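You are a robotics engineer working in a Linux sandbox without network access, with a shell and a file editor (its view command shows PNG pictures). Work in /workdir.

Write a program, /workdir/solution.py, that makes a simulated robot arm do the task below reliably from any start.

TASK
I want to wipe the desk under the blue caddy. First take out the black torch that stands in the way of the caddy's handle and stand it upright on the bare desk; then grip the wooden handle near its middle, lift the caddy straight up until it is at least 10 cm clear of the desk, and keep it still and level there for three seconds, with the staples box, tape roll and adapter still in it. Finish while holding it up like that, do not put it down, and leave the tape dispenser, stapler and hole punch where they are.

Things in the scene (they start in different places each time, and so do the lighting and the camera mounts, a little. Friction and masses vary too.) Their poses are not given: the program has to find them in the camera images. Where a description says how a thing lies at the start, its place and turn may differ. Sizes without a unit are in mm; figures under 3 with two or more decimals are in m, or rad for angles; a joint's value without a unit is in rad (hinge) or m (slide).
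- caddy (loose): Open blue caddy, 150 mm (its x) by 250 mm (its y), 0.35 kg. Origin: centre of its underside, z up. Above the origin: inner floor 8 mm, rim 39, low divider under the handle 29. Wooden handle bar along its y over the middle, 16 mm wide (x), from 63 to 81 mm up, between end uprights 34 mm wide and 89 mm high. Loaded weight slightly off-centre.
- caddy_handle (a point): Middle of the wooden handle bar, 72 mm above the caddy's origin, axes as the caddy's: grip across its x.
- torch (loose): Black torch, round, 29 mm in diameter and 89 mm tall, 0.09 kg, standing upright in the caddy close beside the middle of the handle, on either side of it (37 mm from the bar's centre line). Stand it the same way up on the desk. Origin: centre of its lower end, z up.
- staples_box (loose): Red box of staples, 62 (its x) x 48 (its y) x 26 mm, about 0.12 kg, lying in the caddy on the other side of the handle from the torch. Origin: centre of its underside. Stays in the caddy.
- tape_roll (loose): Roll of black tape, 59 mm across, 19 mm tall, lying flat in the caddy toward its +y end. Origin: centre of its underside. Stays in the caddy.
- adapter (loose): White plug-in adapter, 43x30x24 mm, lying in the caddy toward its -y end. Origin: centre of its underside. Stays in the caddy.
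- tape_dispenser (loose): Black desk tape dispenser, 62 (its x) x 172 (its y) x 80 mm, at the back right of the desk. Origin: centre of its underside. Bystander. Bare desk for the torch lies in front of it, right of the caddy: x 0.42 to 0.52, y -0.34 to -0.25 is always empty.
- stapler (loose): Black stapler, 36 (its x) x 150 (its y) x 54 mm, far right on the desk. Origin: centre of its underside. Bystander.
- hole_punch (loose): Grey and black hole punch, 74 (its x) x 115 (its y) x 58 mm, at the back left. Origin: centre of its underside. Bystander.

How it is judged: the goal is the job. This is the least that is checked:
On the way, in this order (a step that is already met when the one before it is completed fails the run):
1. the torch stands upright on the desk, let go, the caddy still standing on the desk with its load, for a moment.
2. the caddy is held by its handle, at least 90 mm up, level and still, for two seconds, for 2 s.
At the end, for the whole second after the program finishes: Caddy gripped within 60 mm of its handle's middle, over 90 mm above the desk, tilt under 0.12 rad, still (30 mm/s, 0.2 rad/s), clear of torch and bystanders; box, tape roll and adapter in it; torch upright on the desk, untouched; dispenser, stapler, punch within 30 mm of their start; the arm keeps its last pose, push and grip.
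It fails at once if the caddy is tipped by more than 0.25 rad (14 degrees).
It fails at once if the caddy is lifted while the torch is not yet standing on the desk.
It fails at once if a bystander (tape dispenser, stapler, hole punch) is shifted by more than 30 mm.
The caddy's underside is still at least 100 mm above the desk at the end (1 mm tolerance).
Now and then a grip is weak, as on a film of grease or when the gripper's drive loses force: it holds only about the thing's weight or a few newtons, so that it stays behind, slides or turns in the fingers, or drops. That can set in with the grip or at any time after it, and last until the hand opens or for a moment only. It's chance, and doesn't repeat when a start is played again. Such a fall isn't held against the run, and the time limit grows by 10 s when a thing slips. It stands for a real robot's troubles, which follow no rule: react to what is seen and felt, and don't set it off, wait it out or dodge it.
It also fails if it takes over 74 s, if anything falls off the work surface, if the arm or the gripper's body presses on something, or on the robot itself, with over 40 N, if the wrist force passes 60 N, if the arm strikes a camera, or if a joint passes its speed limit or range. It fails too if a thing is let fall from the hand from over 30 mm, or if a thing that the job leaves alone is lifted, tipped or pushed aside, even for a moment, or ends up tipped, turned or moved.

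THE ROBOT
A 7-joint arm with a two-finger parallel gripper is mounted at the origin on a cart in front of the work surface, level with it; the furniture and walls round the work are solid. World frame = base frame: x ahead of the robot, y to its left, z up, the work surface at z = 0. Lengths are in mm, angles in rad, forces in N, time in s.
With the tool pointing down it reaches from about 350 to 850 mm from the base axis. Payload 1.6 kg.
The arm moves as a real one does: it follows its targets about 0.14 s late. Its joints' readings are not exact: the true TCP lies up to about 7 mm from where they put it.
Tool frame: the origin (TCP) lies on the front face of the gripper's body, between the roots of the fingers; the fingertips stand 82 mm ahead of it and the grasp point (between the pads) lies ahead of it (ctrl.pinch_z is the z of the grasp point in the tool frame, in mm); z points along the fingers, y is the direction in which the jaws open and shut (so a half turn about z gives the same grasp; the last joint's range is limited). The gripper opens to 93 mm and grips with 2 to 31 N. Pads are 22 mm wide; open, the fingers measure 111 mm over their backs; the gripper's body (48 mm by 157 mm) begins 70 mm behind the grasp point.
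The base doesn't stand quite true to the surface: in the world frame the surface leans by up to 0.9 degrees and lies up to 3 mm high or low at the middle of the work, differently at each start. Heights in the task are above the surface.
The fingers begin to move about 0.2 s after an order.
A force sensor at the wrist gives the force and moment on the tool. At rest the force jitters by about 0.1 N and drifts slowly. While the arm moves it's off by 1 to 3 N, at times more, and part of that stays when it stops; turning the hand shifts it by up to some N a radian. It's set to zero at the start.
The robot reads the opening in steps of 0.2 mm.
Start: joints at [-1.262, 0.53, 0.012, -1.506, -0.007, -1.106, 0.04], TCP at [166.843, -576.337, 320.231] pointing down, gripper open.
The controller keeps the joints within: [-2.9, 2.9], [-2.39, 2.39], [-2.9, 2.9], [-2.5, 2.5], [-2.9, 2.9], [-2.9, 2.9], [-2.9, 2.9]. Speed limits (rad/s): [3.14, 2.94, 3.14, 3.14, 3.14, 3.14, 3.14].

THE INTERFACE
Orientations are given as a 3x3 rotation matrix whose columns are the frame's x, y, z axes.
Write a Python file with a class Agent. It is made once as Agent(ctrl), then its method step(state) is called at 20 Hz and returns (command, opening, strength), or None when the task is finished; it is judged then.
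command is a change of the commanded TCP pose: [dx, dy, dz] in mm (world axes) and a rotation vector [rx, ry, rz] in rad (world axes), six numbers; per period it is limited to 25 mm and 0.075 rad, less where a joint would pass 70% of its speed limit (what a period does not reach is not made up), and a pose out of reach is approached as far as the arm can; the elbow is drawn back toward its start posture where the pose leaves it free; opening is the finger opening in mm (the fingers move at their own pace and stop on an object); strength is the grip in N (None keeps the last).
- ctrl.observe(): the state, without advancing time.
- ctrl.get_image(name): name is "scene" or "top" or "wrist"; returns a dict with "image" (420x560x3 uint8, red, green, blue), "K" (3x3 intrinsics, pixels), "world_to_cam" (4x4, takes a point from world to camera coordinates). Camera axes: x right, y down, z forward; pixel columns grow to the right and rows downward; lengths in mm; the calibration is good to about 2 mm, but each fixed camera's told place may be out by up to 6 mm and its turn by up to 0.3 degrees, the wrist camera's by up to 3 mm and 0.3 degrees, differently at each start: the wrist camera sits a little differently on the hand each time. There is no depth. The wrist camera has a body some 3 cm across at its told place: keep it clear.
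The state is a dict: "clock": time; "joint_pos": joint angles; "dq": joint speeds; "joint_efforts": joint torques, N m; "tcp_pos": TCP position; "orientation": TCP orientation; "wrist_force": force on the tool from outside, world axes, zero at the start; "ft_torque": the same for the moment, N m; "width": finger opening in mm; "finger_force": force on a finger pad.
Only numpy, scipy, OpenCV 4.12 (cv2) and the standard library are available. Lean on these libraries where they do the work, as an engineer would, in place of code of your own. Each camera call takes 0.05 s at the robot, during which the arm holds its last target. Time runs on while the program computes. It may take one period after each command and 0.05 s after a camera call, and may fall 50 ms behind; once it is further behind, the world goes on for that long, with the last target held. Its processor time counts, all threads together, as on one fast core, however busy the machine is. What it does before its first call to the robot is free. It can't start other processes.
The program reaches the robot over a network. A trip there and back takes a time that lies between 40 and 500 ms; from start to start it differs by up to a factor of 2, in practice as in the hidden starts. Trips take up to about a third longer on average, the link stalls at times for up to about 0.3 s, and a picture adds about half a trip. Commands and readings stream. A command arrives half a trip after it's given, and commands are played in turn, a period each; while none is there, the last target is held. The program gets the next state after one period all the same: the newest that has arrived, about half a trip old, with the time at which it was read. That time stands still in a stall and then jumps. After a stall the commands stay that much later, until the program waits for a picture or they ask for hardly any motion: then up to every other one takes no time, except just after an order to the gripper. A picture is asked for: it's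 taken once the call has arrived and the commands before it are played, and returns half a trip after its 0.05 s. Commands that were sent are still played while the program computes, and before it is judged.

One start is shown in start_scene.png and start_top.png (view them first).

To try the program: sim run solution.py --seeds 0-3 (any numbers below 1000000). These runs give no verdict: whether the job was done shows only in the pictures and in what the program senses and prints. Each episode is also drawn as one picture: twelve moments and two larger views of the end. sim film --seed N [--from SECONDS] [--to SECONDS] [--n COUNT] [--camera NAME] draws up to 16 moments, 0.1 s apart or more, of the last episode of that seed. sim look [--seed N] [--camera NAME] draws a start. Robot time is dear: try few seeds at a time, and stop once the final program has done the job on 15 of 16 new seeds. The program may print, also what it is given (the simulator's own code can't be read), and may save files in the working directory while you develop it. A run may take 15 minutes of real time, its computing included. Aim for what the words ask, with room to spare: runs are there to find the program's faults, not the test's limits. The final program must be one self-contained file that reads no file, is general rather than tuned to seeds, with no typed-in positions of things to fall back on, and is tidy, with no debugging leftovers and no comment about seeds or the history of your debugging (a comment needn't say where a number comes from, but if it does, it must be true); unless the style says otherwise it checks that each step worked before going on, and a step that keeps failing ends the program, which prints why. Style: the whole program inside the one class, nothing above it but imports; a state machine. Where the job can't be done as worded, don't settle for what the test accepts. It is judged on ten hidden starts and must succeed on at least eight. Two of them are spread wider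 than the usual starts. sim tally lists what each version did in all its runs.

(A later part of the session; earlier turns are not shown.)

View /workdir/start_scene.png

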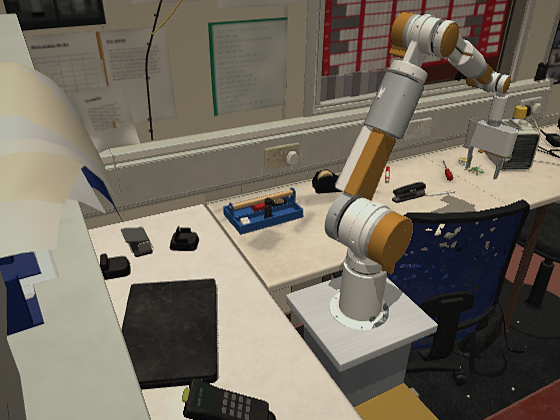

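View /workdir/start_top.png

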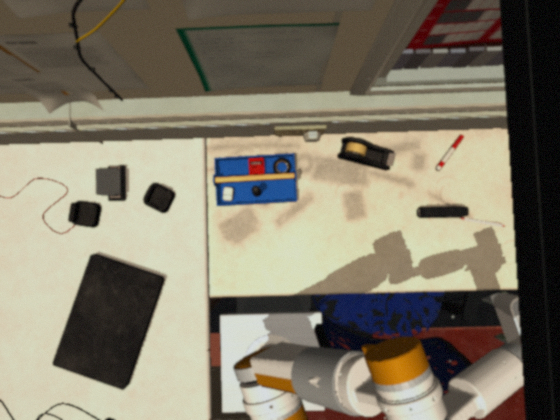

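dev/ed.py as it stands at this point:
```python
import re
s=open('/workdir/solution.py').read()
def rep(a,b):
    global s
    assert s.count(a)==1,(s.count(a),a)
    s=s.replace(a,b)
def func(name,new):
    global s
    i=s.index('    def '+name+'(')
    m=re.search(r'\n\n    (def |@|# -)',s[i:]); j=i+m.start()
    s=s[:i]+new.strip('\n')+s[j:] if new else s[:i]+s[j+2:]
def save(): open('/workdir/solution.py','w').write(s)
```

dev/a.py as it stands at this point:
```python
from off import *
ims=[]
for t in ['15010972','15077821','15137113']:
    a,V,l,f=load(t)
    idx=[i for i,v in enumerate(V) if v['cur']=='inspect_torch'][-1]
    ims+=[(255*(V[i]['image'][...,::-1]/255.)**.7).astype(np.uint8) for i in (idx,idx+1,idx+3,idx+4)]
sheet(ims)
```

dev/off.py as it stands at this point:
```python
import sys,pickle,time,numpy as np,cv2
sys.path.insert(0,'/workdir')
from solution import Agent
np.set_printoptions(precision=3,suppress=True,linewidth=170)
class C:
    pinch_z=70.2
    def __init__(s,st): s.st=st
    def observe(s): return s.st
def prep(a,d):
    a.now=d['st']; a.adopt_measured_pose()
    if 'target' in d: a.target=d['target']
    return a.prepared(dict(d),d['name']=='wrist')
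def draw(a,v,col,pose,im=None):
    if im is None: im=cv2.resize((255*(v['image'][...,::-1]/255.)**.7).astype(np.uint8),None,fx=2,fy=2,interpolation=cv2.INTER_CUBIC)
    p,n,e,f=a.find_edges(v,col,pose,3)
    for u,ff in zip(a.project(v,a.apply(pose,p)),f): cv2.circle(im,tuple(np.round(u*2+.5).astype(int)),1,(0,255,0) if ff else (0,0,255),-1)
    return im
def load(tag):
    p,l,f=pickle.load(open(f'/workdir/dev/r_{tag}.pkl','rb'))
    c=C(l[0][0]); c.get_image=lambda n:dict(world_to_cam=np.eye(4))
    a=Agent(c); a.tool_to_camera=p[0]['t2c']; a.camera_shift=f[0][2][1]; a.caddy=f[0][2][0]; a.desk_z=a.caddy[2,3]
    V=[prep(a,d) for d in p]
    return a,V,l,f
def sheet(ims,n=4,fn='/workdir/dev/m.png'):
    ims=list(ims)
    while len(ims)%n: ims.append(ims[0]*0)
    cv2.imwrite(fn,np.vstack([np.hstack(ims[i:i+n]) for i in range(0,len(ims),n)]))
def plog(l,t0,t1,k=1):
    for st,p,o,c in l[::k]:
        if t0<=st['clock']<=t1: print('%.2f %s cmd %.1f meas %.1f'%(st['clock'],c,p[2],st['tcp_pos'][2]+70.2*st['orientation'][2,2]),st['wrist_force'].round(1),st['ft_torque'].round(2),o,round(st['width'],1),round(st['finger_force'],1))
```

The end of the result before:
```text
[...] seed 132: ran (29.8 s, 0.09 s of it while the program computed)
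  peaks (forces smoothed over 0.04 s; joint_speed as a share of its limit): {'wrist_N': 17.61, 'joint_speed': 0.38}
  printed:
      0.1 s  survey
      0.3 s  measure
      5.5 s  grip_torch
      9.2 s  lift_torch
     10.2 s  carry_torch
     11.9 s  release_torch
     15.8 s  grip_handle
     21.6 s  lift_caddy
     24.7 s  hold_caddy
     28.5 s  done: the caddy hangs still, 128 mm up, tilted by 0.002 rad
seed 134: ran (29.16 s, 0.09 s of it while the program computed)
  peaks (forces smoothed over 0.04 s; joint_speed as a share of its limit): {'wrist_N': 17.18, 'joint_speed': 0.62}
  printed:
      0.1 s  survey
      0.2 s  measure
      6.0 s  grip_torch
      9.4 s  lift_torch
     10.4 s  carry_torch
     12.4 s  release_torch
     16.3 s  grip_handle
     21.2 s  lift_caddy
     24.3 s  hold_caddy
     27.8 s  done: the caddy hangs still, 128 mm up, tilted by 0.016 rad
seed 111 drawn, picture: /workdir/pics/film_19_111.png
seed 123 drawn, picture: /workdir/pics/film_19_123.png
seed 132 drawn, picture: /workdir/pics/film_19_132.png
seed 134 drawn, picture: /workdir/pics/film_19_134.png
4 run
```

```bash
cd /workdir; sed -n 778,784p solution.py; cat > dev/ends.py <<'E'
import sys,cv2,numpy as np
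ims=[]
for f in sys.argv[1:]:
    im=cv2.imread(f)[675:]; im=cv2.resize(im,None,fx=.85,fy=.85,interpolation=cv2.INTER_AREA); cv2.putText(im,f.split('_')[-1][:-4],(120,25),0,.8,(0,0,255),2); ims.append(im)
if len(ims)%2: ims.append(ims[0]*0)
cv2.imwrite('/workdir/dev/m.png',np.vstack([np.hstack(ims[i:i+2]) for i in range(0,len(ims),2)]))
E
python3 dev/ends.py pics/film_19_*.png
```

View /workdir/dev/m.png

```text
    def find_edges(self, view, colour, pose, span):
        """Seeks the edge of a colour across a model's outline: points, normals, edges, found."""
        if colour == "blue":
            parts, hiders = [self.box_points(self.TRAY)], [self.box_points(box) for box in self.HANDLE]
        else:
            parts, hiders = self.torch_parts(), []
        points, normals = self.outline(view, parts, hiders, pose)
```

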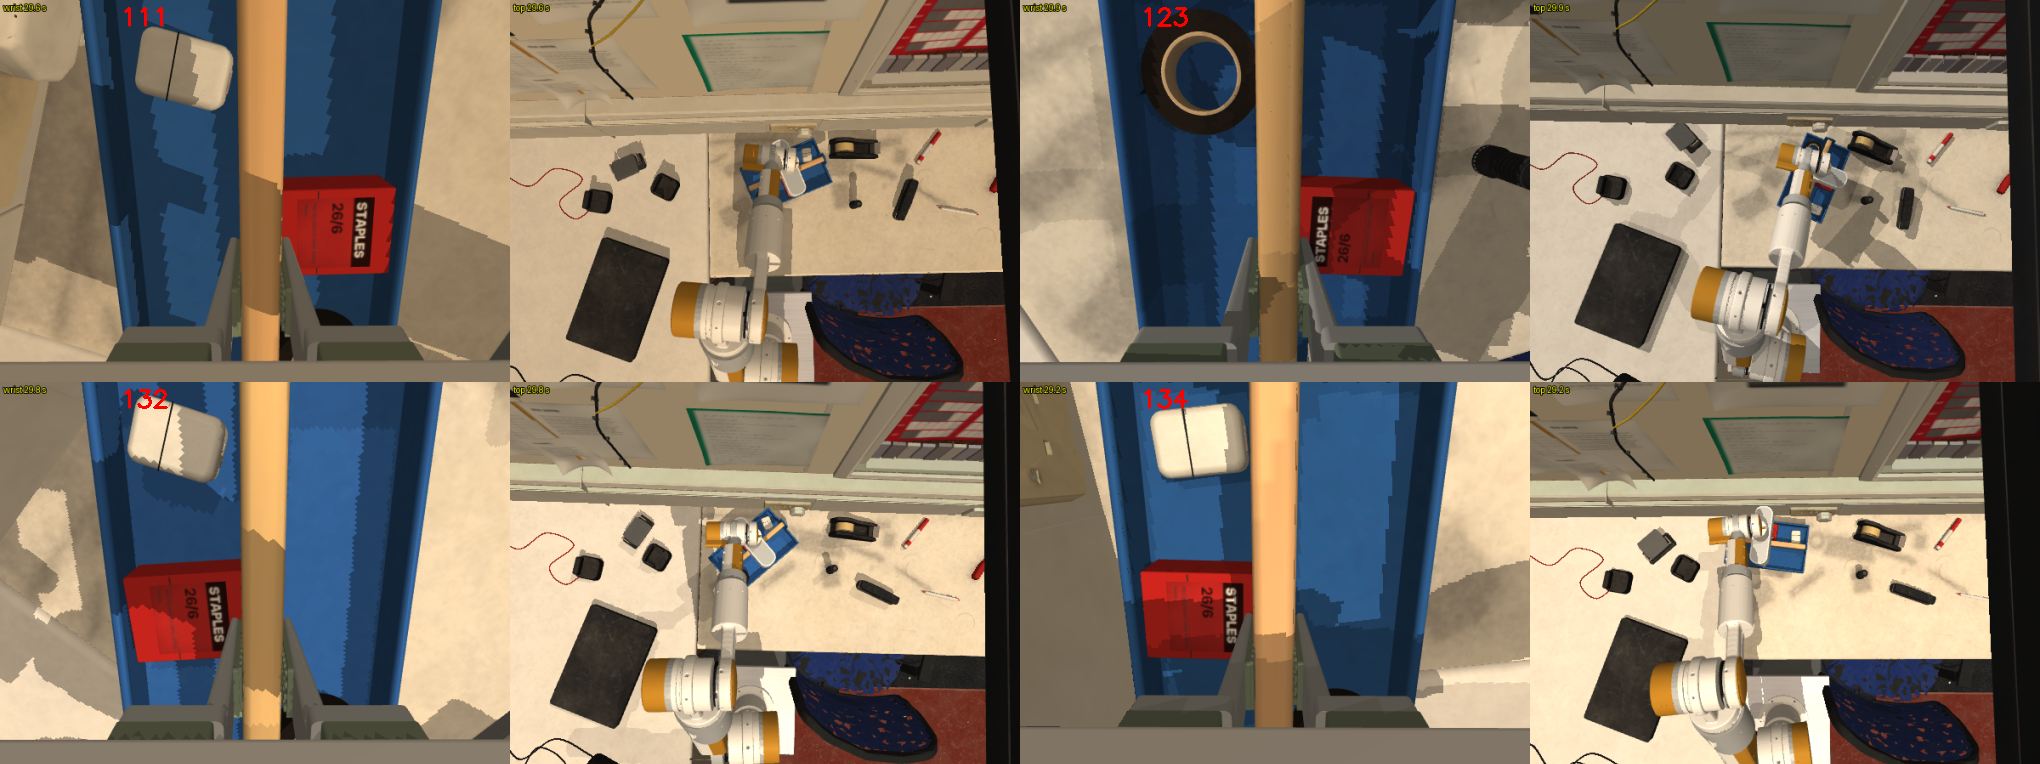

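```bash
cd /workdir/dev; python3 - <<'E'
from ed import *
rep('''            parts, hiders = [self.box_points(self.TRAY)], [self.box_points(box) for box in self.HANDLE]
''','''            parts = [self.box_points(self.TRAY)]
            hiders = [self.box_points(box) for box in self.HANDLE]
''')
save()
E
cd ..; sim run solution.py --seeds 5001-5004; sim run solution.py --seeds 5005-5008; python3 dev/ends.py pics/film_*_500[1-8].png
```

View /workdir/dev/m.png

```text
seed 5001: ran (32.52 s, 0.1 s of it while the program computed)
  peaks (forces smoothed over 0.04 s; joint_speed as a share of its limit): {'wrist_N': 18.99, 'joint_speed': 0.43}
  printed:
      0.1 s  survey
      0.3 s  measure
      5.9 s  grip_torch
      9.3 s  lift_torch
     10.8 s  carry_torch
     13.4 s  release_torch
     17.7 s  grip_handle
     24.4 s  lift_caddy
     27.5 s  hold_caddy
     31.2 s  done: the caddy hangs still, 128 mm up, tilted by 0.018 rad
seed 5002: ran (30.99 s, 0.09 s of it while the program computed)
  peaks (forces smoothed over 0.04 s; joint_speed as a share of its limit): {'wrist_N': 19.34, 'joint_speed': 0.53}
  printed:
      0.1 s  survey
      0.2 s  measure
      5.8 s  grip_torch
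      9.4 s  lift_torch
     10.8 s  carry_torch
     13.6 s  release_torch
     17.6 s  grip_handle
     22.9 s  lift_caddy
     26.0 s  hold_caddy
     29.7 s  done: the caddy hangs still, 129 mm up, tilted by 0.008 rad
seed 5003: ran (30.63 s, 0.17 s of it while the program computed)
  peaks (forces smoothed over 0.04 s; joint_speed as a share of its limit): {'wrist_N': 19.36, 'joint_speed': 0.42}
  printed:
      0.1 s  survey
      0.2 s  measure
      5.8 s  grip_torch
      9.1 s  lift_torch
     10.6 s  carry_torch
     12.7 s  release_torch
     16.4 s  grip_handle
     22.6 s  lift_caddy
     25.8 s  hold_caddy
     29.3 s  done: the caddy hangs still, 128 mm up, tilted by 0.012 rad
seed 5004: ran (28.83 s, 0.07 s of it while the program computed)
  peaks (forces smoothed over 0.04 s; joint_speed as a share of its limit): {'wrist_N': 18.35, 'joint_speed': 0.44}
  printed:
      0.1 s  survey
      0.2 s  measure
      5.3 s  grip_torch
      8.7 s  lift_torch
      9.7 s  carry_torch
     11.3 s  release_torch
     15.1 s  grip_handle
     20.8 s  lift_caddy
     23.8 s  hold_caddy
     27.5 s  done: the caddy hangs still, 128 mm up, tilted by 0.006 rad
seed 5001 drawn, picture: /workdir/pics/film_23_5001.png
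seed 5002 drawn, picture: /workdir/pics/film_23_5002.png
seed 5003 drawn, picture: /workdir/pics/film_23_5003.png
seed 5004 drawn, picture: /workdir/pics/film_23_5004.png
4 run
seed 5005: ran (29.62 s, 0.18 s of it while the program computed)
  peaks (forces smoothed over 0.04 s; joint_speed as a share of its limit): {'wrist_N': 19.5, 'joint_speed': 0.43}
  printed:
      0.1 s  survey
      0.2 s  measure
      5.5 s  grip_torch
      9.1 s  lift_torch
     10.1 s  carry_torch
     11.9 s  release_torch
     15.6 s  grip_handle
     21.6 s  lift_caddy
     24.7 s  hold_caddy
     28.3 s  done: the caddy hangs still, 127 mm up, tilted by 0.021 rad
seed 5006: ran (29.63 s, 0.1 s of it while the program computed)
  peaks (forces smoothed over 0.04 s; joint_speed as a share of its limit): {'wrist_N': 17.75, 'joint_speed': 0.4}
  printed:
      0.1 s  survey
      0.2 s  measure
      5.3 s  grip_torch
      8.9 s  lift_torch
      9.9 s  carry_torch
     11.6 s  release_torch
     15.5 s  grip_handle
     21.5 s  lift_caddy
     24.7 s  hold_caddy
     28.3 s  done: the caddy hangs still, 128 mm up, tilted by 0.010 rad
seed 5007: ran (29.91 s, 0.1 s of it while the program computed)
  peaks (forces smoothed over 0.04 s; joint_speed as a share of its limit): {'wrist_N': 20.27, 'joint_speed': 0.59}
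  printed:
      0.1 s  survey
      0.2 s  measure
      5.2 s  grip_torch
      9.2 s  lift_torch
     10.7 s  carry_torch
     12.6 s  release_torch
     16.7 s  grip_handle
     22.0 s  lift_caddy
     25.1 s  hold_caddy
     28.6 s  done: the caddy hangs still, 128 mm up, tilted by 0.009 rad
seed 5008: ran (29.77 s, 0.1 s of it while the program computed)
  peaks (forces smoothed over 0.04 s; joint_speed as a share of its limit): {'wrist_N': 17.4, 'joint_speed': 0.41}
  printed:
      0.1 s  survey
      0.2 s  measure
      5.3 s  grip_torch
      8.6 s  lift_torch
     10.1 s  carry_torch
     12.1 s  release_torch
     15.8 s  grip_handle
     21.9 s  lift_caddy
     24.9 s  hold_caddy
     28.4 s  done: the caddy hangs still, 128 mm up, tilted by 0.011 rad
seed 5005 drawn, picture: /workdir/pics/film_27_5005.png
seed 5006 drawn, picture: /workdir/pics/film_27_5006.png
seed 5007 drawn, picture: /workdir/pics/film_27_5007.png
seed 5008 drawn, picture: /workdir/pics/film_27_5008.png
4 run
```

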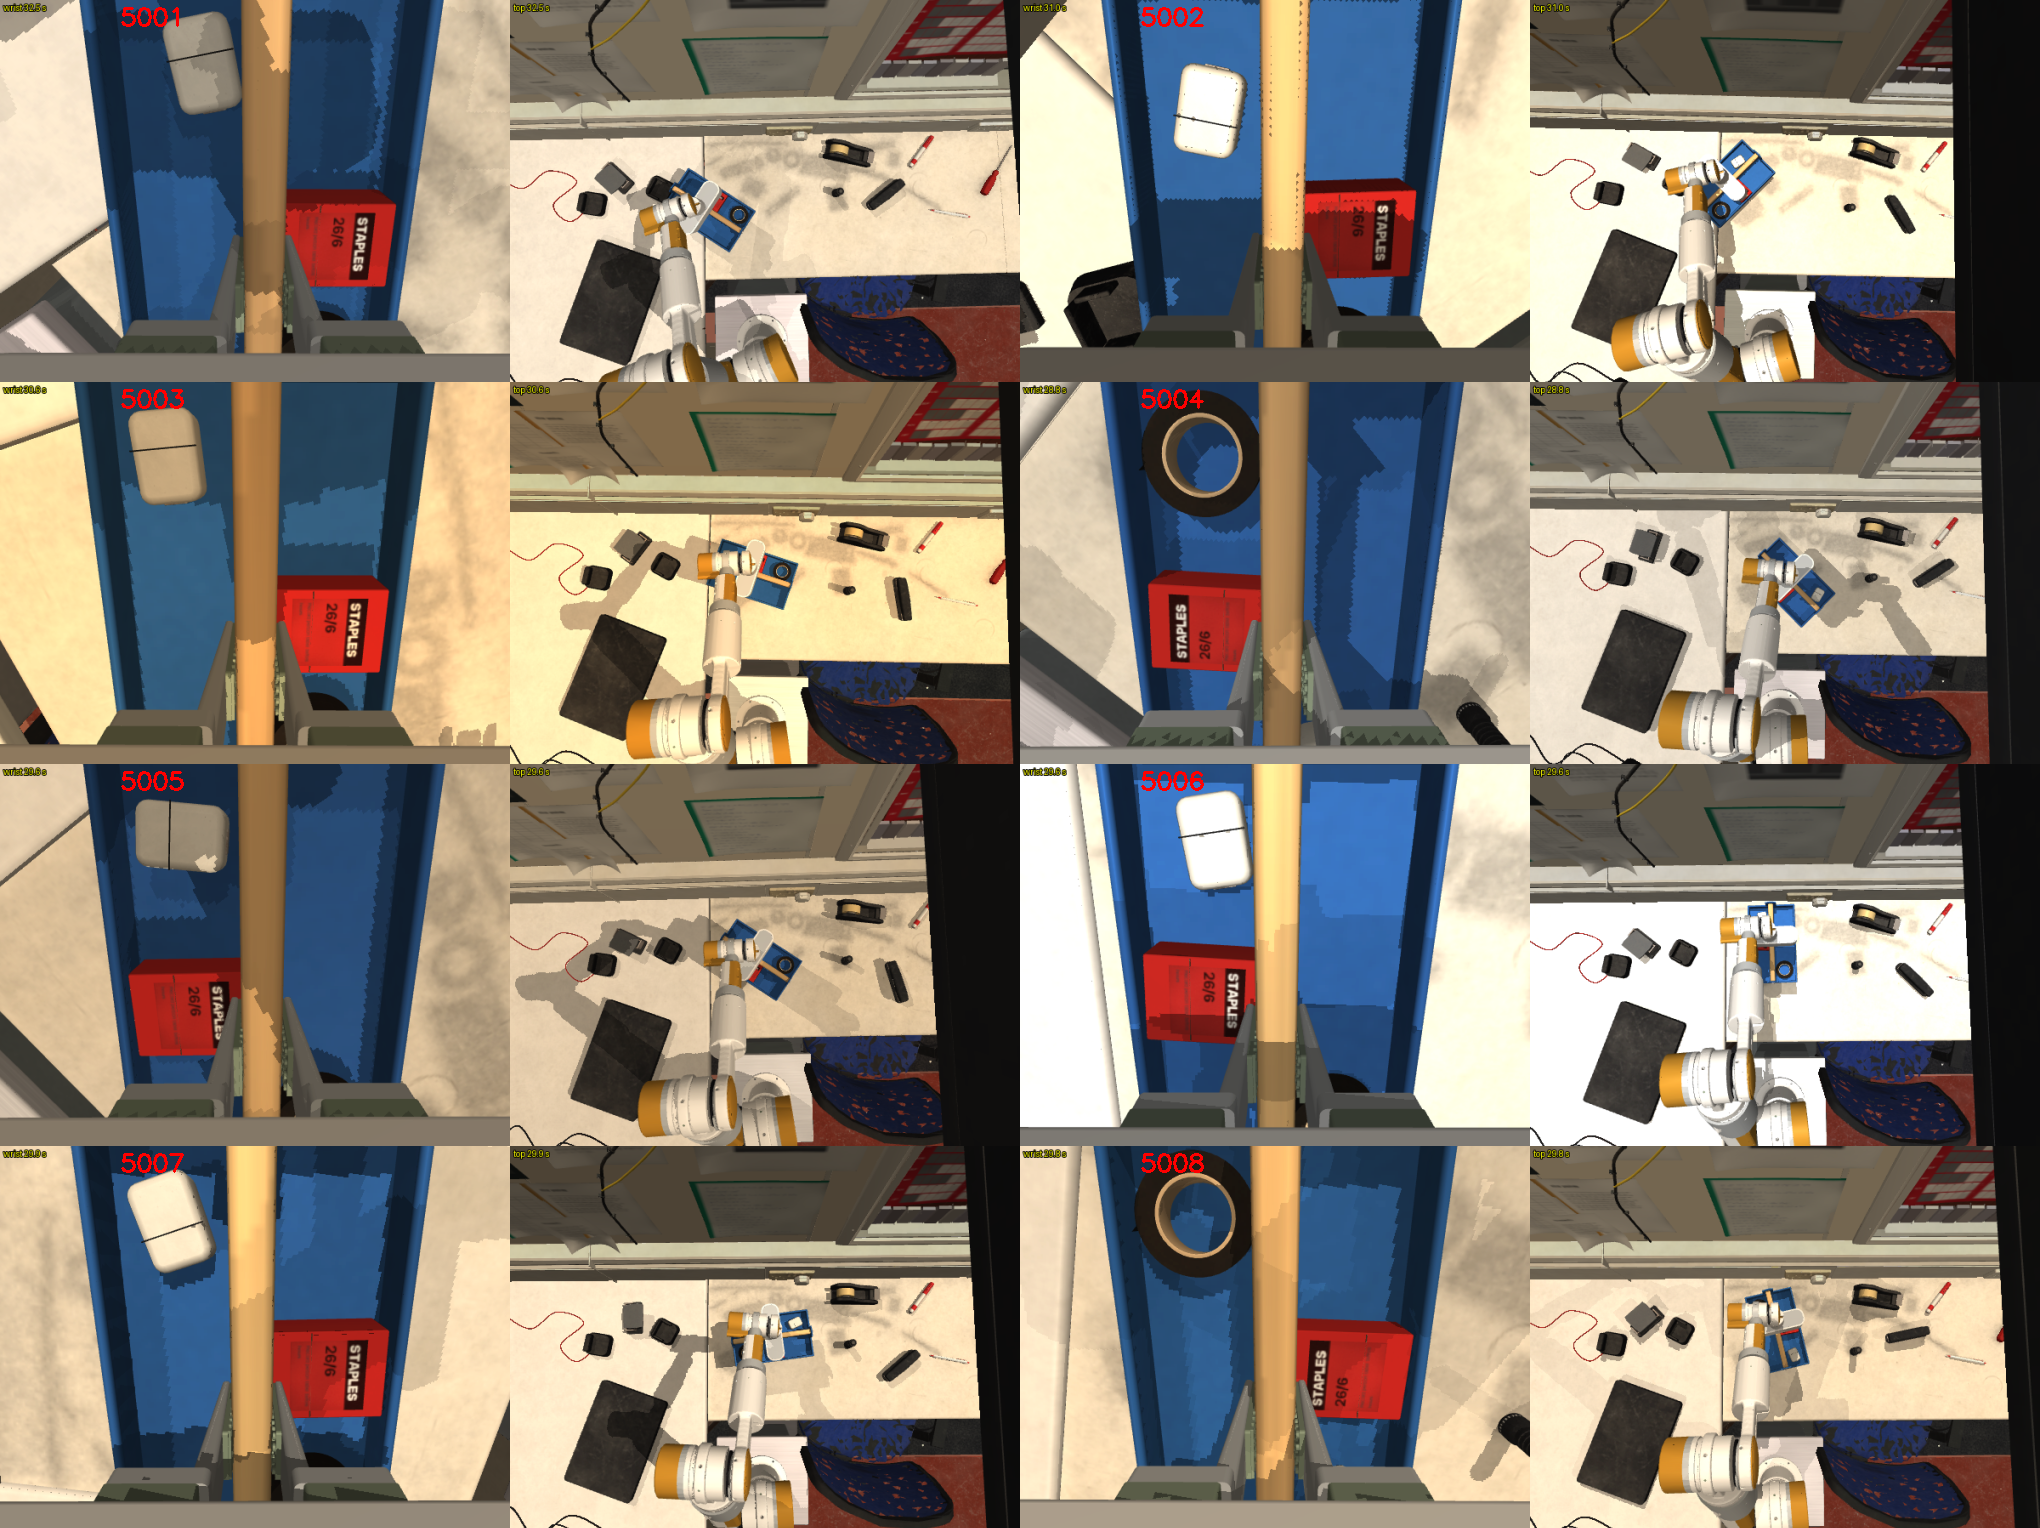

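```bash
cd /workdir; cat > dev/drop4.py <<'E'

Logged=Agent
class Agent(Logged):
    """dev only: loosens the grip behind the program's back, once on the torch and once on the caddy"""
    def command(s,pose):
        c,o,f=super().command(pose)
        if s.visits['lift_torch']==1 and s.cur=='lift_torch': f=2
        if s.visits['hold_caddy']==1 and s.visits['grip_handle']==1: f=4.5
        return c,o,f
E
cat solution.py dev/wrap.py dev/drop4.py > dev/td.py; sim run dev/td.py --seeds 7 | grep -v "fit "
```

```text
seed 7: ran (63.81 s, 0.97 s of it while the program computed)
  peaks (forces smoothed over 0.04 s; joint_speed as a share of its limit): {'wrist_N': 17.92, 'joint_speed': 0.49}
  printed:
    tag 15461656
      0.1 s  survey
      0.2 s  measure
      5.4 s  grip_torch
            plan [482.05  89.06  56.87  -0.95   0.  ] [ 445.48 -274.56   48.39   -1.75    0.  ] 50 True 106
      8.8 s  lift_torch
            slide 2.5 28.906000000000002 2.0
     10.3 s  the torch has slipped: 2 mm, grip 2 N
     15.0 s  inspect_torch
            any (array([482.33,  88.43,   8.58]), array([0., 0., 1.])) [np.float64(0.45), np.float64(0.44), np.float64(0.47), np.float64(0.6), np.float64(0.89)]
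     17.6 s  grip_torch
            plan [482.33  88.43  56.38  -1.04   0.  ] [ 445.   -275.     48.38   -1.75    0.  ] 50 True 106
     21.4 s  no firm grip on the torch
     21.8 s  inspect_torch
            any (array([481.95,  88.31,   8.58]), array([0., 0., 1.])) [np.float64(0.45), np.float64(0.45), np.float64(0.48), np.float64(0.59), np.float64(0.89)]
     24.3 s  grip_torch
            plan [481.95  88.31  56.38  -1.04   0.  ] [ 445.   -275.     48.38   -1.75    0.  ] 50 True 106
     28.3 s  lift_torch
            slide -2.5 28.517999999999997 18.0
     29.8 s  carry_torch
            slide 0.0 28.517999999999997 18.0
     32.0 s  release_torch
     36.6 s  grip_handle
     42.9 s  lift_caddy
     46.3 s  hold_caddy
     46.5 s  the caddy has slipped: 1 mm, 0.04 rad, grip 5 N, outline match 0.99
     46.5 s  lower_caddy
     50.8 s  grip_handle
     55.8 s  lift_caddy
     58.9 s  hold_caddy
     62.4 s  done: the caddy hangs still, 128 mm up, tilted by 0.007 rad
            end slide 0.2 z 128.4 Fz -5.6 ff 31.0 [-0.   -0.01  1.  ]
seed 7 drawn, picture: /workdir/pics/film_28_7.png
1 run
```

```bash
cd /workdir; (sim run solution.py --seeds 5009-5012; sim run solution.py --seeds 5013-5016) | grep -v drawn; python3 dev/ends.py pics/film_*_5009.png pics/film_*_501?.png; sim tally solution.py
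```

View /workdir/dev/m.png

```text
seed 5009: ran (13.56 s, 0.47 s of it while the program computed)
  peaks (forces smoothed over 0.04 s; joint_speed as a share of its limit): {'wrist_N': 2.14, 'joint_speed': 0.44}
  printed:
      0.1 s  survey
      0.2 s  measure
      5.8 s  inspect_torch
      9.1 s  search_torch
     12.2 s  gave up in search_torch: the torch is nowhere to be seen
seed 5010: ran (28.22 s, 0.12 s of it while the program computed)
  peaks (forces smoothed over 0.04 s; joint_speed as a share of its limit): {'wrist_N': 6.16, 'joint_speed': 0.39}
  printed:
      0.1 s  survey
      0.2 s  measure
      5.1 s  grip_torch
      8.8 s  lift_torch
      9.8 s  carry_torch
     11.4 s  release_torch
     14.2 s  grip_handle
     20.1 s  lift_caddy
     23.3 s  hold_caddy
     26.9 s  done: the caddy hangs still, 128 mm up, tilted by 0.014 rad
seed 5011: ran (29.07 s, 0.12 s of it while the program computed)
  peaks (forces smoothed over 0.04 s; joint_speed as a share of its limit): {'wrist_N': 20.42, 'joint_speed': 0.37}
  printed:
      0.1 s  survey
      0.2 s  measure
      5.2 s  grip_torch
      9.6 s  lift_torch
     10.6 s  carry_torch
     12.0 s  release_torch
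     15.6 s  grip_handle
     21.0 s  lift_caddy
     24.1 s  hold_caddy
     27.8 s  done: the caddy hangs still, 128 mm up, tilted by 0.007 rad
seed 5012: ran (13.73 s, 0.4 s of it while the program computed)
  peaks (forces smoothed over 0.04 s; joint_speed as a share of its limit): {'wrist_N': 1.43, 'joint_speed': 0.48}
  printed:
      0.1 s  survey
      0.3 s  measure
      6.2 s  inspect_torch
      9.0 s  search_torch
     12.4 s  gave up in search_torch: the torch is nowhere to be seen
4 run
seed 5013: ran (30.48 s, 0.1 s of it while the program computed)
  peaks (forces smoothed over 0.04 s; joint_speed as a share of its limit): {'wrist_N': 16.82, 'joint_speed': 0.41}
  printed:
      0.1 s  survey
      0.2 s  measure
      5.8 s  grip_torch
      9.0 s  lift_torch
     10.5 s  carry_torch
     12.7 s  release_torch
     16.5 s  grip_handle
     22.5 s  lift_caddy
     25.6 s  hold_caddy
     29.2 s  done: the caddy hangs still, 128 mm up, tilted by 0.007 rad
seed 5014: ran (29.8 s, 0.1 s of it while the program computed)
  peaks (forces smoothed over 0.04 s; joint_speed as a share of its limit): {'wrist_N': 17.03, 'joint_speed': 0.39}
  printed:
      0.1 s  survey
      0.3 s  measure
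      5.4 s  grip_torch
      9.0 s  lift_torch
     10.1 s  carry_torch
     11.8 s  release_torch
     15.6 s  grip_handle
     21.6 s  lift_caddy
     24.8 s  hold_caddy
     28.5 s  done: the caddy hangs still, 128 mm up, tilted by 0.017 rad
seed 5015: ran (28.52 s, 0.1 s of it while the program computed)
  peaks (forces smoothed over 0.04 s; joint_speed as a share of its limit): {'wrist_N': 18.53, 'joint_speed': 0.37}
  printed:
      0.1 s  survey
      0.2 s  measure
      5.1 s  grip_torch
      8.8 s  lift_torch
      9.8 s  carry_torch
     11.3 s  release_torch
     15.2 s  grip_handle
     20.4 s  lift_caddy
     23.5 s  hold_caddy
     27.2 s  done: the caddy hangs still, 128 mm up, tilted by 0.007 rad
seed 5016: ran (12.48 s, 0.43 s of it while the program computed)
  peaks (forces smoothed over 0.04 s; joint_speed as a share of its limit): {'wrist_N': 1.8, 'joint_speed': 0.41}
  printed:
      0.1 s  survey
      0.2 s  measure
      5.8 s  inspect_torch
      7.6 s  search_torch
     11.2 s  gave up in search_torch: the torch is nowhere to be seen
4 run
version 1, dev/probe.py: 1 runs, on seeds 0; peak wrist force 0 N, highest fall 0 mm, largest shift of a thing to be left alone 0 mm
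version 2, dev/survey.py: 2 runs, on seeds 0,4; peak wrist force 2 N, highest fall 0 mm, largest shift of a thing to be left alone 0 mm
version 3, dev/t.py: 3 runs, on seeds 0-2; peak wrist force 32 N, highest fall 2 mm, largest shift of a thing to be left alone 0 mm
version 4, dev/td.py: 3 runs, on seeds 3-5; peak wrist force 21 N, highest fall 83 mm, largest shift of a thing to be left alone 0 mm
version 5, dev/td.py: 3 runs, on seeds 4,6-7; peak wrist force 21 N, highest fall 148 mm, largest shift of a thing to be left alone 0 mm
version 6, dev/td.py: 1 runs, on seeds 2; peak wrist force 14 N, highest fall 52 mm, largest shift of a thing to be left alone 0 mm
version 7, dev/td.py: 1 runs, on seeds 6; peak wrist force 19 N, highest fall 18 mm, largest shift of a thing to be left alone 0 mm
version 8, dev/td.py: 1 runs, on seeds 3; peak wrist force 19 N, highest fall 27 mm, largest shift of a thing to be left alone 0 mm
version 9, solution.py: 4 runs, on seeds 111,123,132,134; peak wrist force 18 N, highest fall 0 mm, largest shift of a thing to be left alone 0 mm
version 10, solution.py as it stands: 16 runs, on seeds 5001-5016; peak wrist force 20 N, highest fall 0 mm, largest shift of a thing to be left alone 0 mm
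version 11, dev/td.py: 1 runs, on seeds 7; peak wrist force 18 N, highest fall 2 mm, largest shift of a thing to be left alone 0 mm
```

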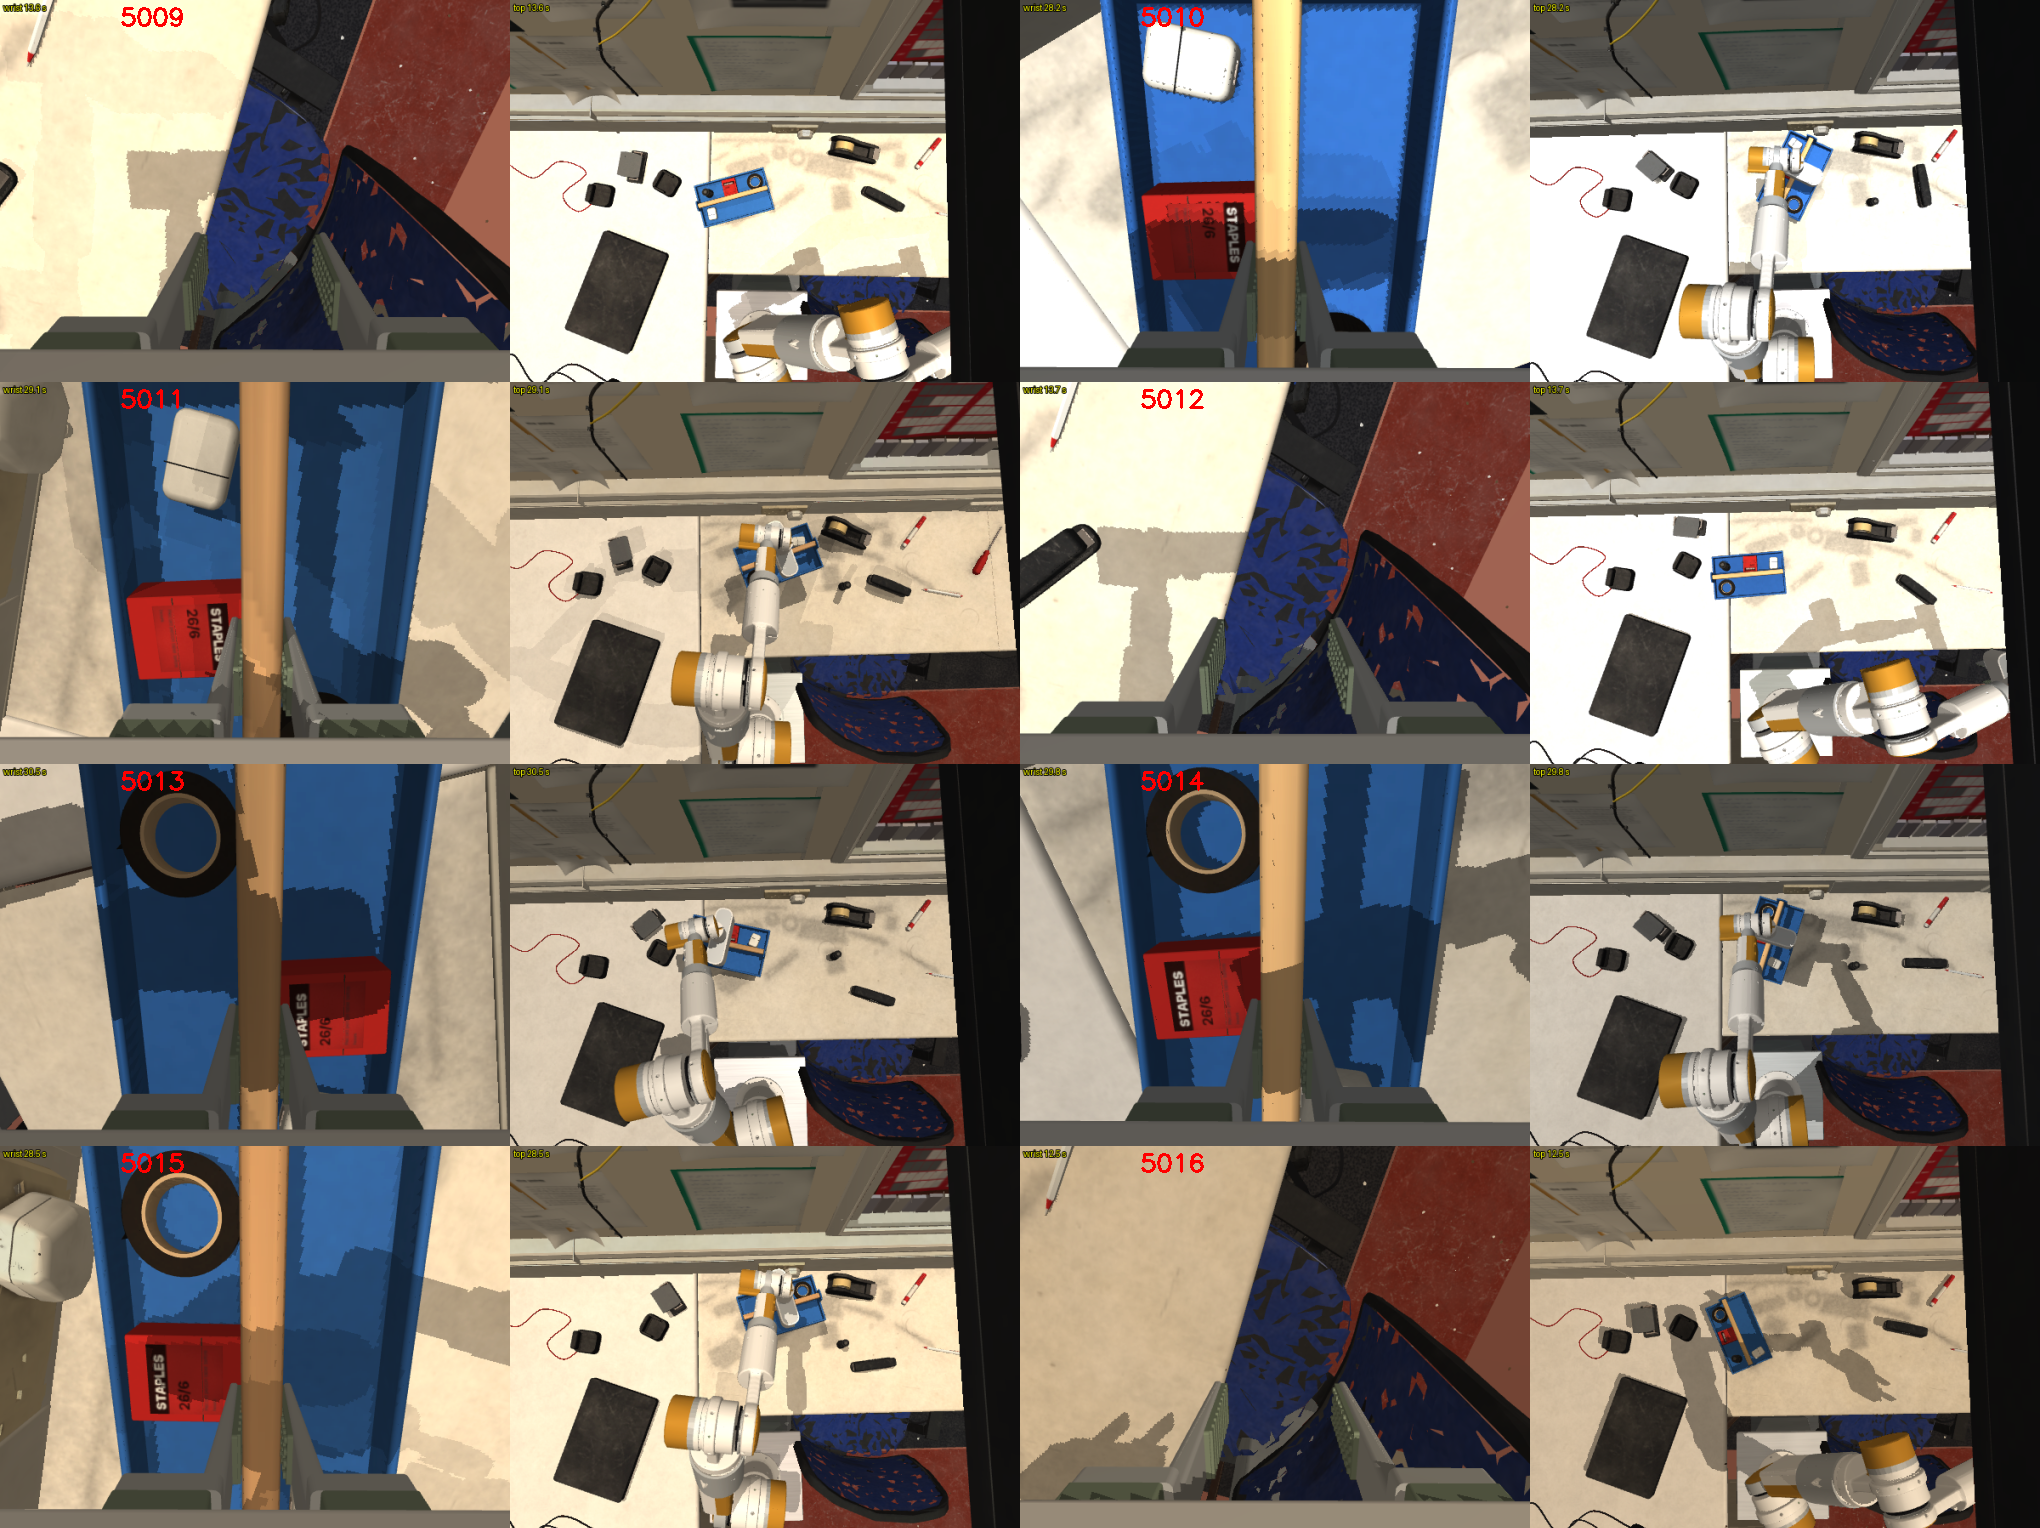

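```bash
cd /workdir; for s in 5009 5012 5016 $(seq 200 259); do sim look --seed $s --camera top; done | awk '{print $2}' > dev/looks2.txt; cd dev; cat > a.py <<'E'
from off import *
a,V,l,f=load('14162751'); ims=[]
for s,fn in zip([5009,5012,5016]+list(range(200,260))+list(range(100,140)),open('looks2.txt').read().split()+open('looks.txt').read().split()):
    im=cv2.imread(fn); v=a.prepared(dict(V[0],image=im[...,::-1]),False); c=a.rough_caddy(v)
    if c is None: print(s,None); continue
    X,Y=np.meshgrid(np.linspace(-90,90,135),np.linspace(-140,140,210))
    u=a.project(v,a.apply(c,np.stack([X,Y,X*0+45],-1))).astype(np.float32)
    w=cv2.remap(im,u[...,0],u[...,1],cv2.INTER_CUBIC); cv2.putText(w,str(s),(2,11),0,.45,(0,0,255),1); ims.append(w)
sheet(ims,15)
E
python3 a.py
```

View /workdir/dev/m.png

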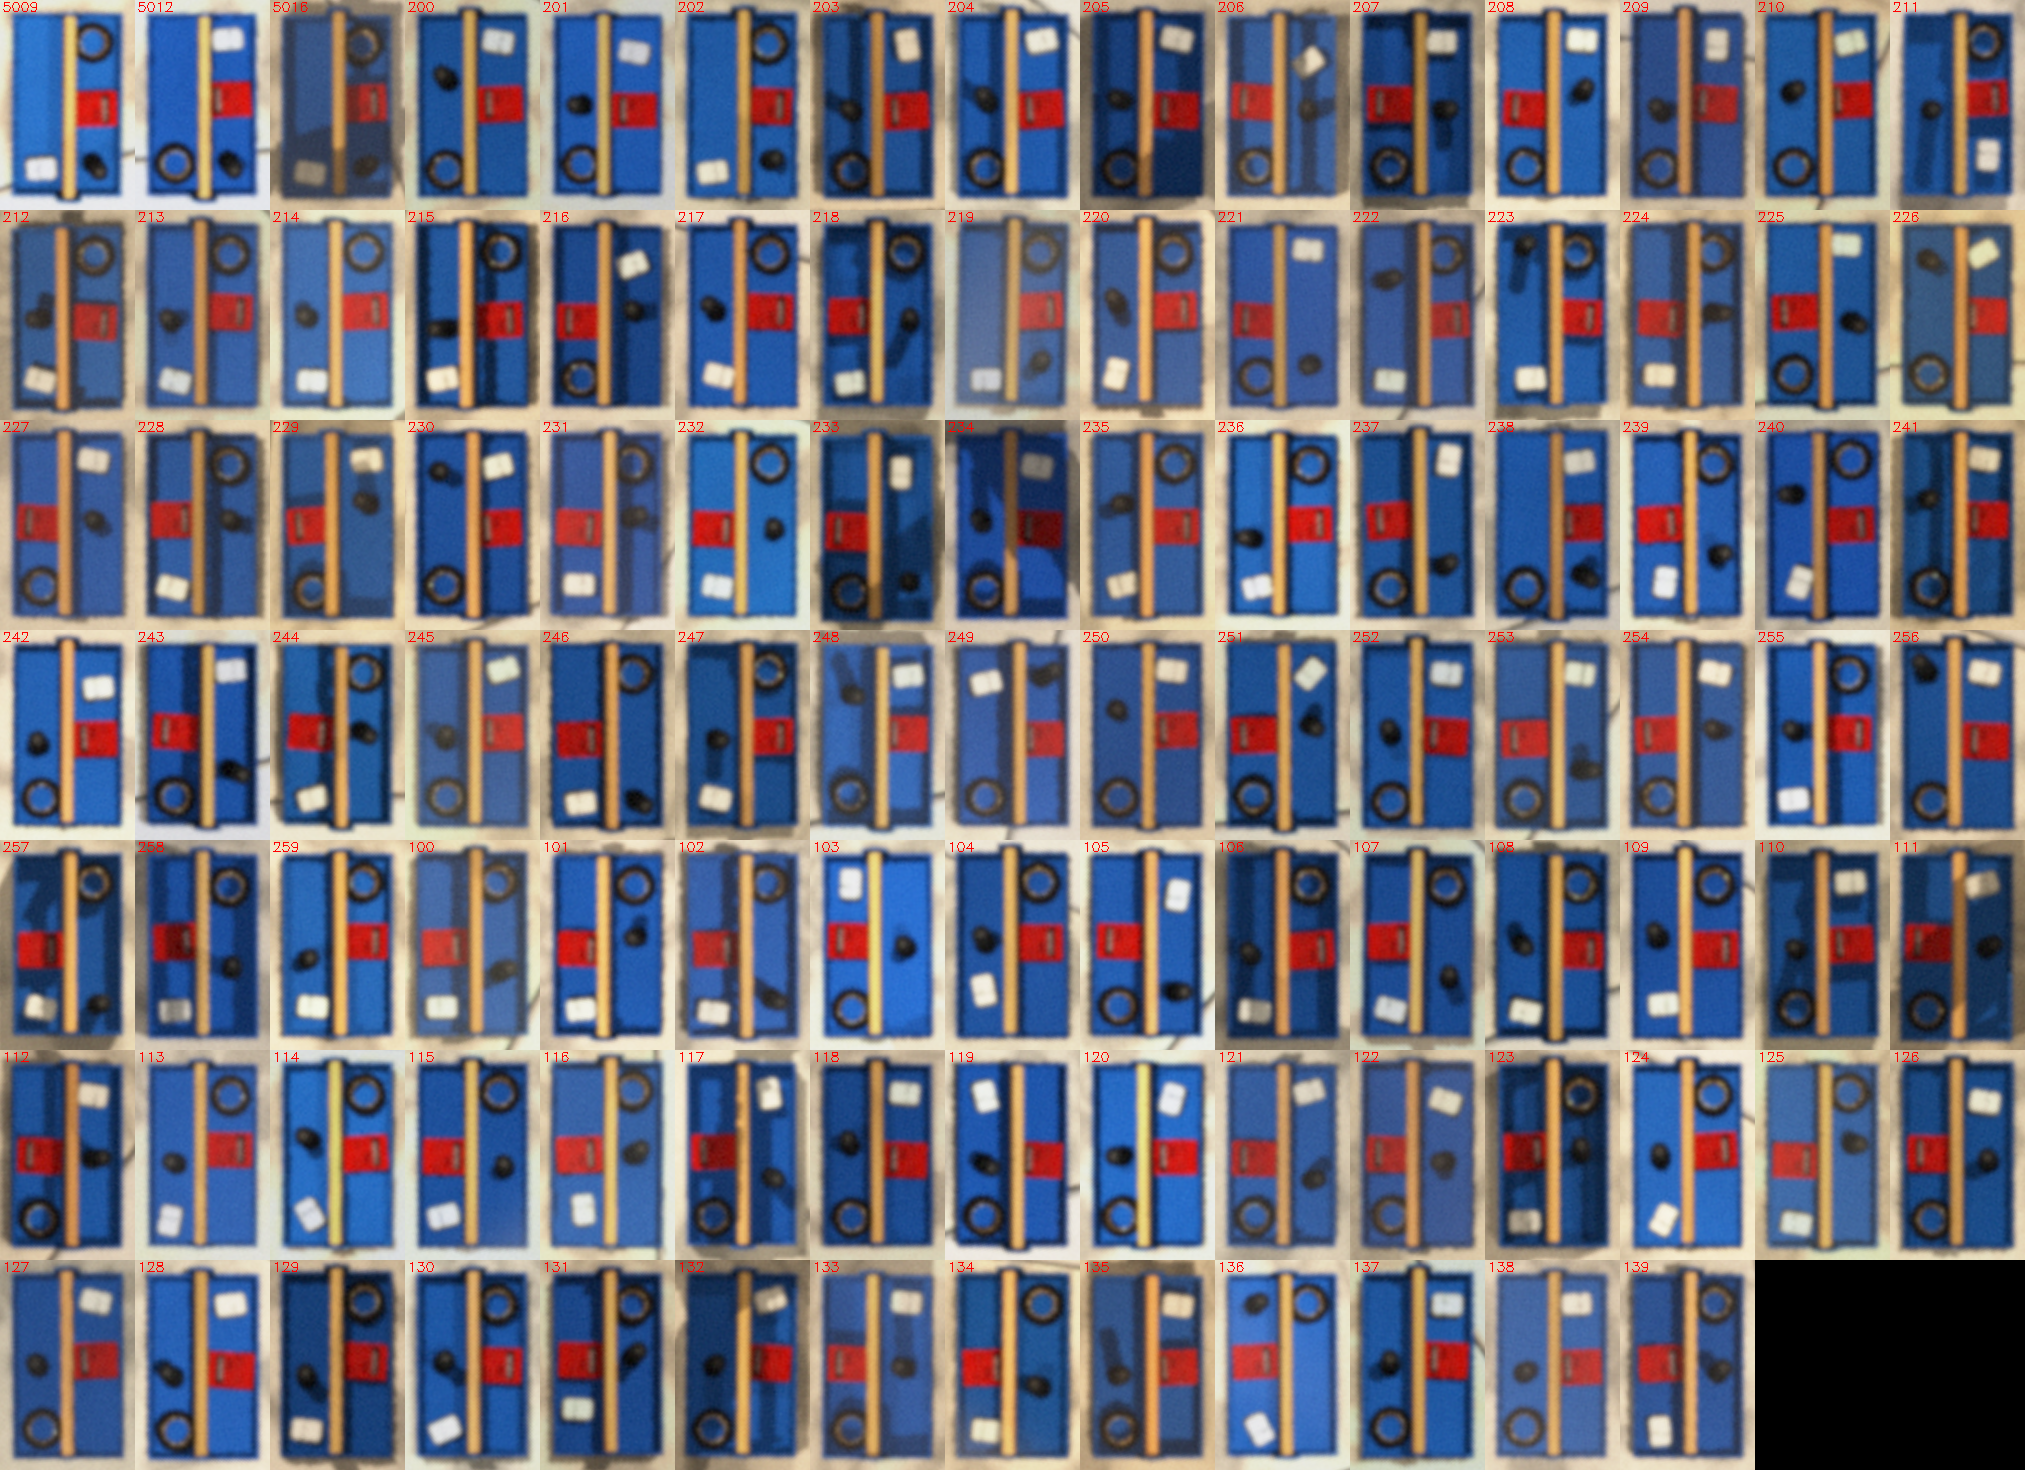

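```bash
cd /workdir/dev; cat > kin.py <<'E'
from off import *
import glob
from scipy.optimize import least_squares
from scipy.spatial.transform import Rotation as Ro
sg=(1,1,1,-1,1,-1,1)
def rot(ax,t):
    c,s=np.cos(t),np.sin(t)
    return np.array([[c,-s,0],[s,c,0],[0,0,1]]) if ax=='z' else np.array([[c,0,s],[0,1,0],[-s,0,c]])
def fk(q,L,J=False):
    M=np.eye(3);x=np.zeros(3);A=[];O=[]
    for i,ax in enumerate('zyzyzyz'):
        A.append(M[:,2 if ax=='z' else 1]*sg[i]);O.append(x)
        M=M@rot(ax,q[i]*sg[i]); x=x+M@L[3*i:3*i+3]
    if J: return x,M@np.diag([-1,-1,1]),np.array([np.r_[np.cross(a,x-o)/1000,a] for a,o in zip(A,O)]).T
    return x
l=load('15137113')[2]+load('15010972')[2]
Q=np.array([s[0]['joint_pos'] for s in l])[::25];P=np.array([s[0]['tcp_pos'] for s in l])[::25]
r=least_squares(lambda L:np.r_[np.ravel([fk(q,L)-x for q,x in zip(Q,P)]),1e-4*L],np.zeros(21));L=r.x
a=load('15137113')[0]
def follow(poses,q=None):
    q=Q[0].copy() if q is None else q; out=[]
    for p0,p1 in zip(poses,poses[1:]):
        for p in np.linspace(p0,p1,30):
            T=a.frame(p)
            for _ in range(2):
                x,R,J=fk(q,L,True); e=np.r_[(T[:3,3]-x)/1000,Ro.from_matrix(T[:3,:3]@R.T).as_rotvec()]
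                Ji=np.linalg.pinv(J); q=q+Ji@e+(np.eye(7)-Ji@J)@(Q[0]-q)*np.array([0,0,1,0,0,0,0]).sum()*0.01
            out.append(q)
    return np.array(out)
if __name__=='__main__':
    print(L.reshape(7,3),abs(r.fun).max())
    h=np.array([167,-576,250,-1.29,0])
    for x in (520,600,650):
      for yaw in (0,.4):
        for t in (.2,.4,.6,.8):
            o=follow([h,np.array([x,0,200,yaw,0]),np.array([x,0,135,yaw,t]),np.array([x,0,56,yaw,t]),np.array([x,0,165,yaw,t])]);print(x,yaw,t,o[89],'q6max %.2f'%o[:,5].max(),'step %.2f'%abs(np.diff(o[30:],axis=0)).max())
E
python3 kin.py
```

```text
[[  0.     41.34  276.99 ]
 [ -0.     41.34  251.695]
 [  0.    -29.92  251.695]
 [ -0.    -29.92  192.5  ]
 [  0.    -21.85  192.5  ]
 [ -0.    -21.85  109.115]
 [ -0.     -0.    109.115]] 0.027698999623649804
520 0 0.2 [-0.052  0.605  0.124 -2.126 -0.355 -0.228  0.382] q6max -0.23 step 0.02
520 0 0.4 [ 0.101  0.628 -0.068 -2.226 -0.167  0.113  0.223] q6max 0.11 step 0.03
520 0 0.6 [ 0.085  0.663 -0.035 -2.347  0.033  0.468  0.03 ] q6max 0.47 step 0.05
520 0 0.8 [ 0.023  0.754  0.056 -2.469  0.094  0.883 -0.042] q6max 0.88 step 0.08
520 0.4 0.2 [-0.237  0.592  0.309 -2.146 -0.38  -0.257 -0.034] q6max -0.26 step 0.02
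520 0.4 0.4 [-0.282  0.585  0.299 -2.263 -0.213  0.048 -0.245] q6max 0.05 step 0.03
520 0.4 0.6 [-0.457  0.621  0.456 -2.398 -0.114  0.355 -0.43 ] q6max 0.36 step 0.04
520 0.4 0.8 [-0.611  0.727  0.58  -2.517 -0.158  0.68  -0.528] q6max 0.68 step 0.05
600 0 0.2 [-0.102  0.682  0.195 -1.915 -0.362 -0.375  0.364] q6max -0.38 step 0.02
600 0 0.4 [ 0.05   0.686 -0.014 -2.029 -0.253 -0.028  0.292] q6max -0.03 step 0.03
600 0 0.6 [ 0.095  0.713 -0.064 -2.138 -0.027  0.308  0.087] q6max 0.31 step 0.05
600 0 0.8 [ 0.039  0.763  0.019 -2.257  0.074  0.679 -0.03 ] q6max 0.68 step 0.06
600 0.4 0.2 [-0.265  0.677  0.37  -1.933 -0.395 -0.405 -0.041] q6max -0.41 step 0.02
600 0.4 0.4 [-0.288  0.656  0.331 -2.061 -0.293 -0.092 -0.172] q6max -0.09 step 0.03
600 0.4 0.6 [-0.402  0.673  0.417 -2.189 -0.186  0.209 -0.345] q6max 0.21 step 0.04
600 0.4 0.8 [-0.546  0.744  0.539 -2.31  -0.201  0.516 -0.447] q6max 0.52 step 0.05
650 0 0.2 [-0.121  0.739  0.231 -1.772 -0.364 -0.469  0.347] q6max -0.47 step 0.02
650 0 0.4 [ 0.012  0.728  0.033 -1.9   -0.297 -0.119  0.321] q6max -0.12 step 0.03
650 0 0.6 [ 0.093  0.753 -0.07  -2.006 -0.076  0.216  0.136] q6max 0.22 step 0.04
650 0 0.8 [ 0.052  0.789 -0.007 -2.122  0.056  0.569 -0.011] q6max 0.57 step 0.06
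650 0.4 0.2 [-0.27   0.738  0.398 -1.788 -0.4   -0.5   -0.055] q6max -0.50 step 0.02
650 0.4 0.4 [-0.295  0.708  0.361 -1.927 -0.325 -0.184 -0.149] q6max -0.18 step 0.03
650 0.4 0.6 [-0.381  0.715  0.412 -2.056 -0.226  0.119 -0.303] q6max 0.12 step 0.04
650 0.4 0.8 [-0.514  0.77   0.526 -2.178 -0.223  0.419 -0.411] q6max 0.42 step 0.05
```

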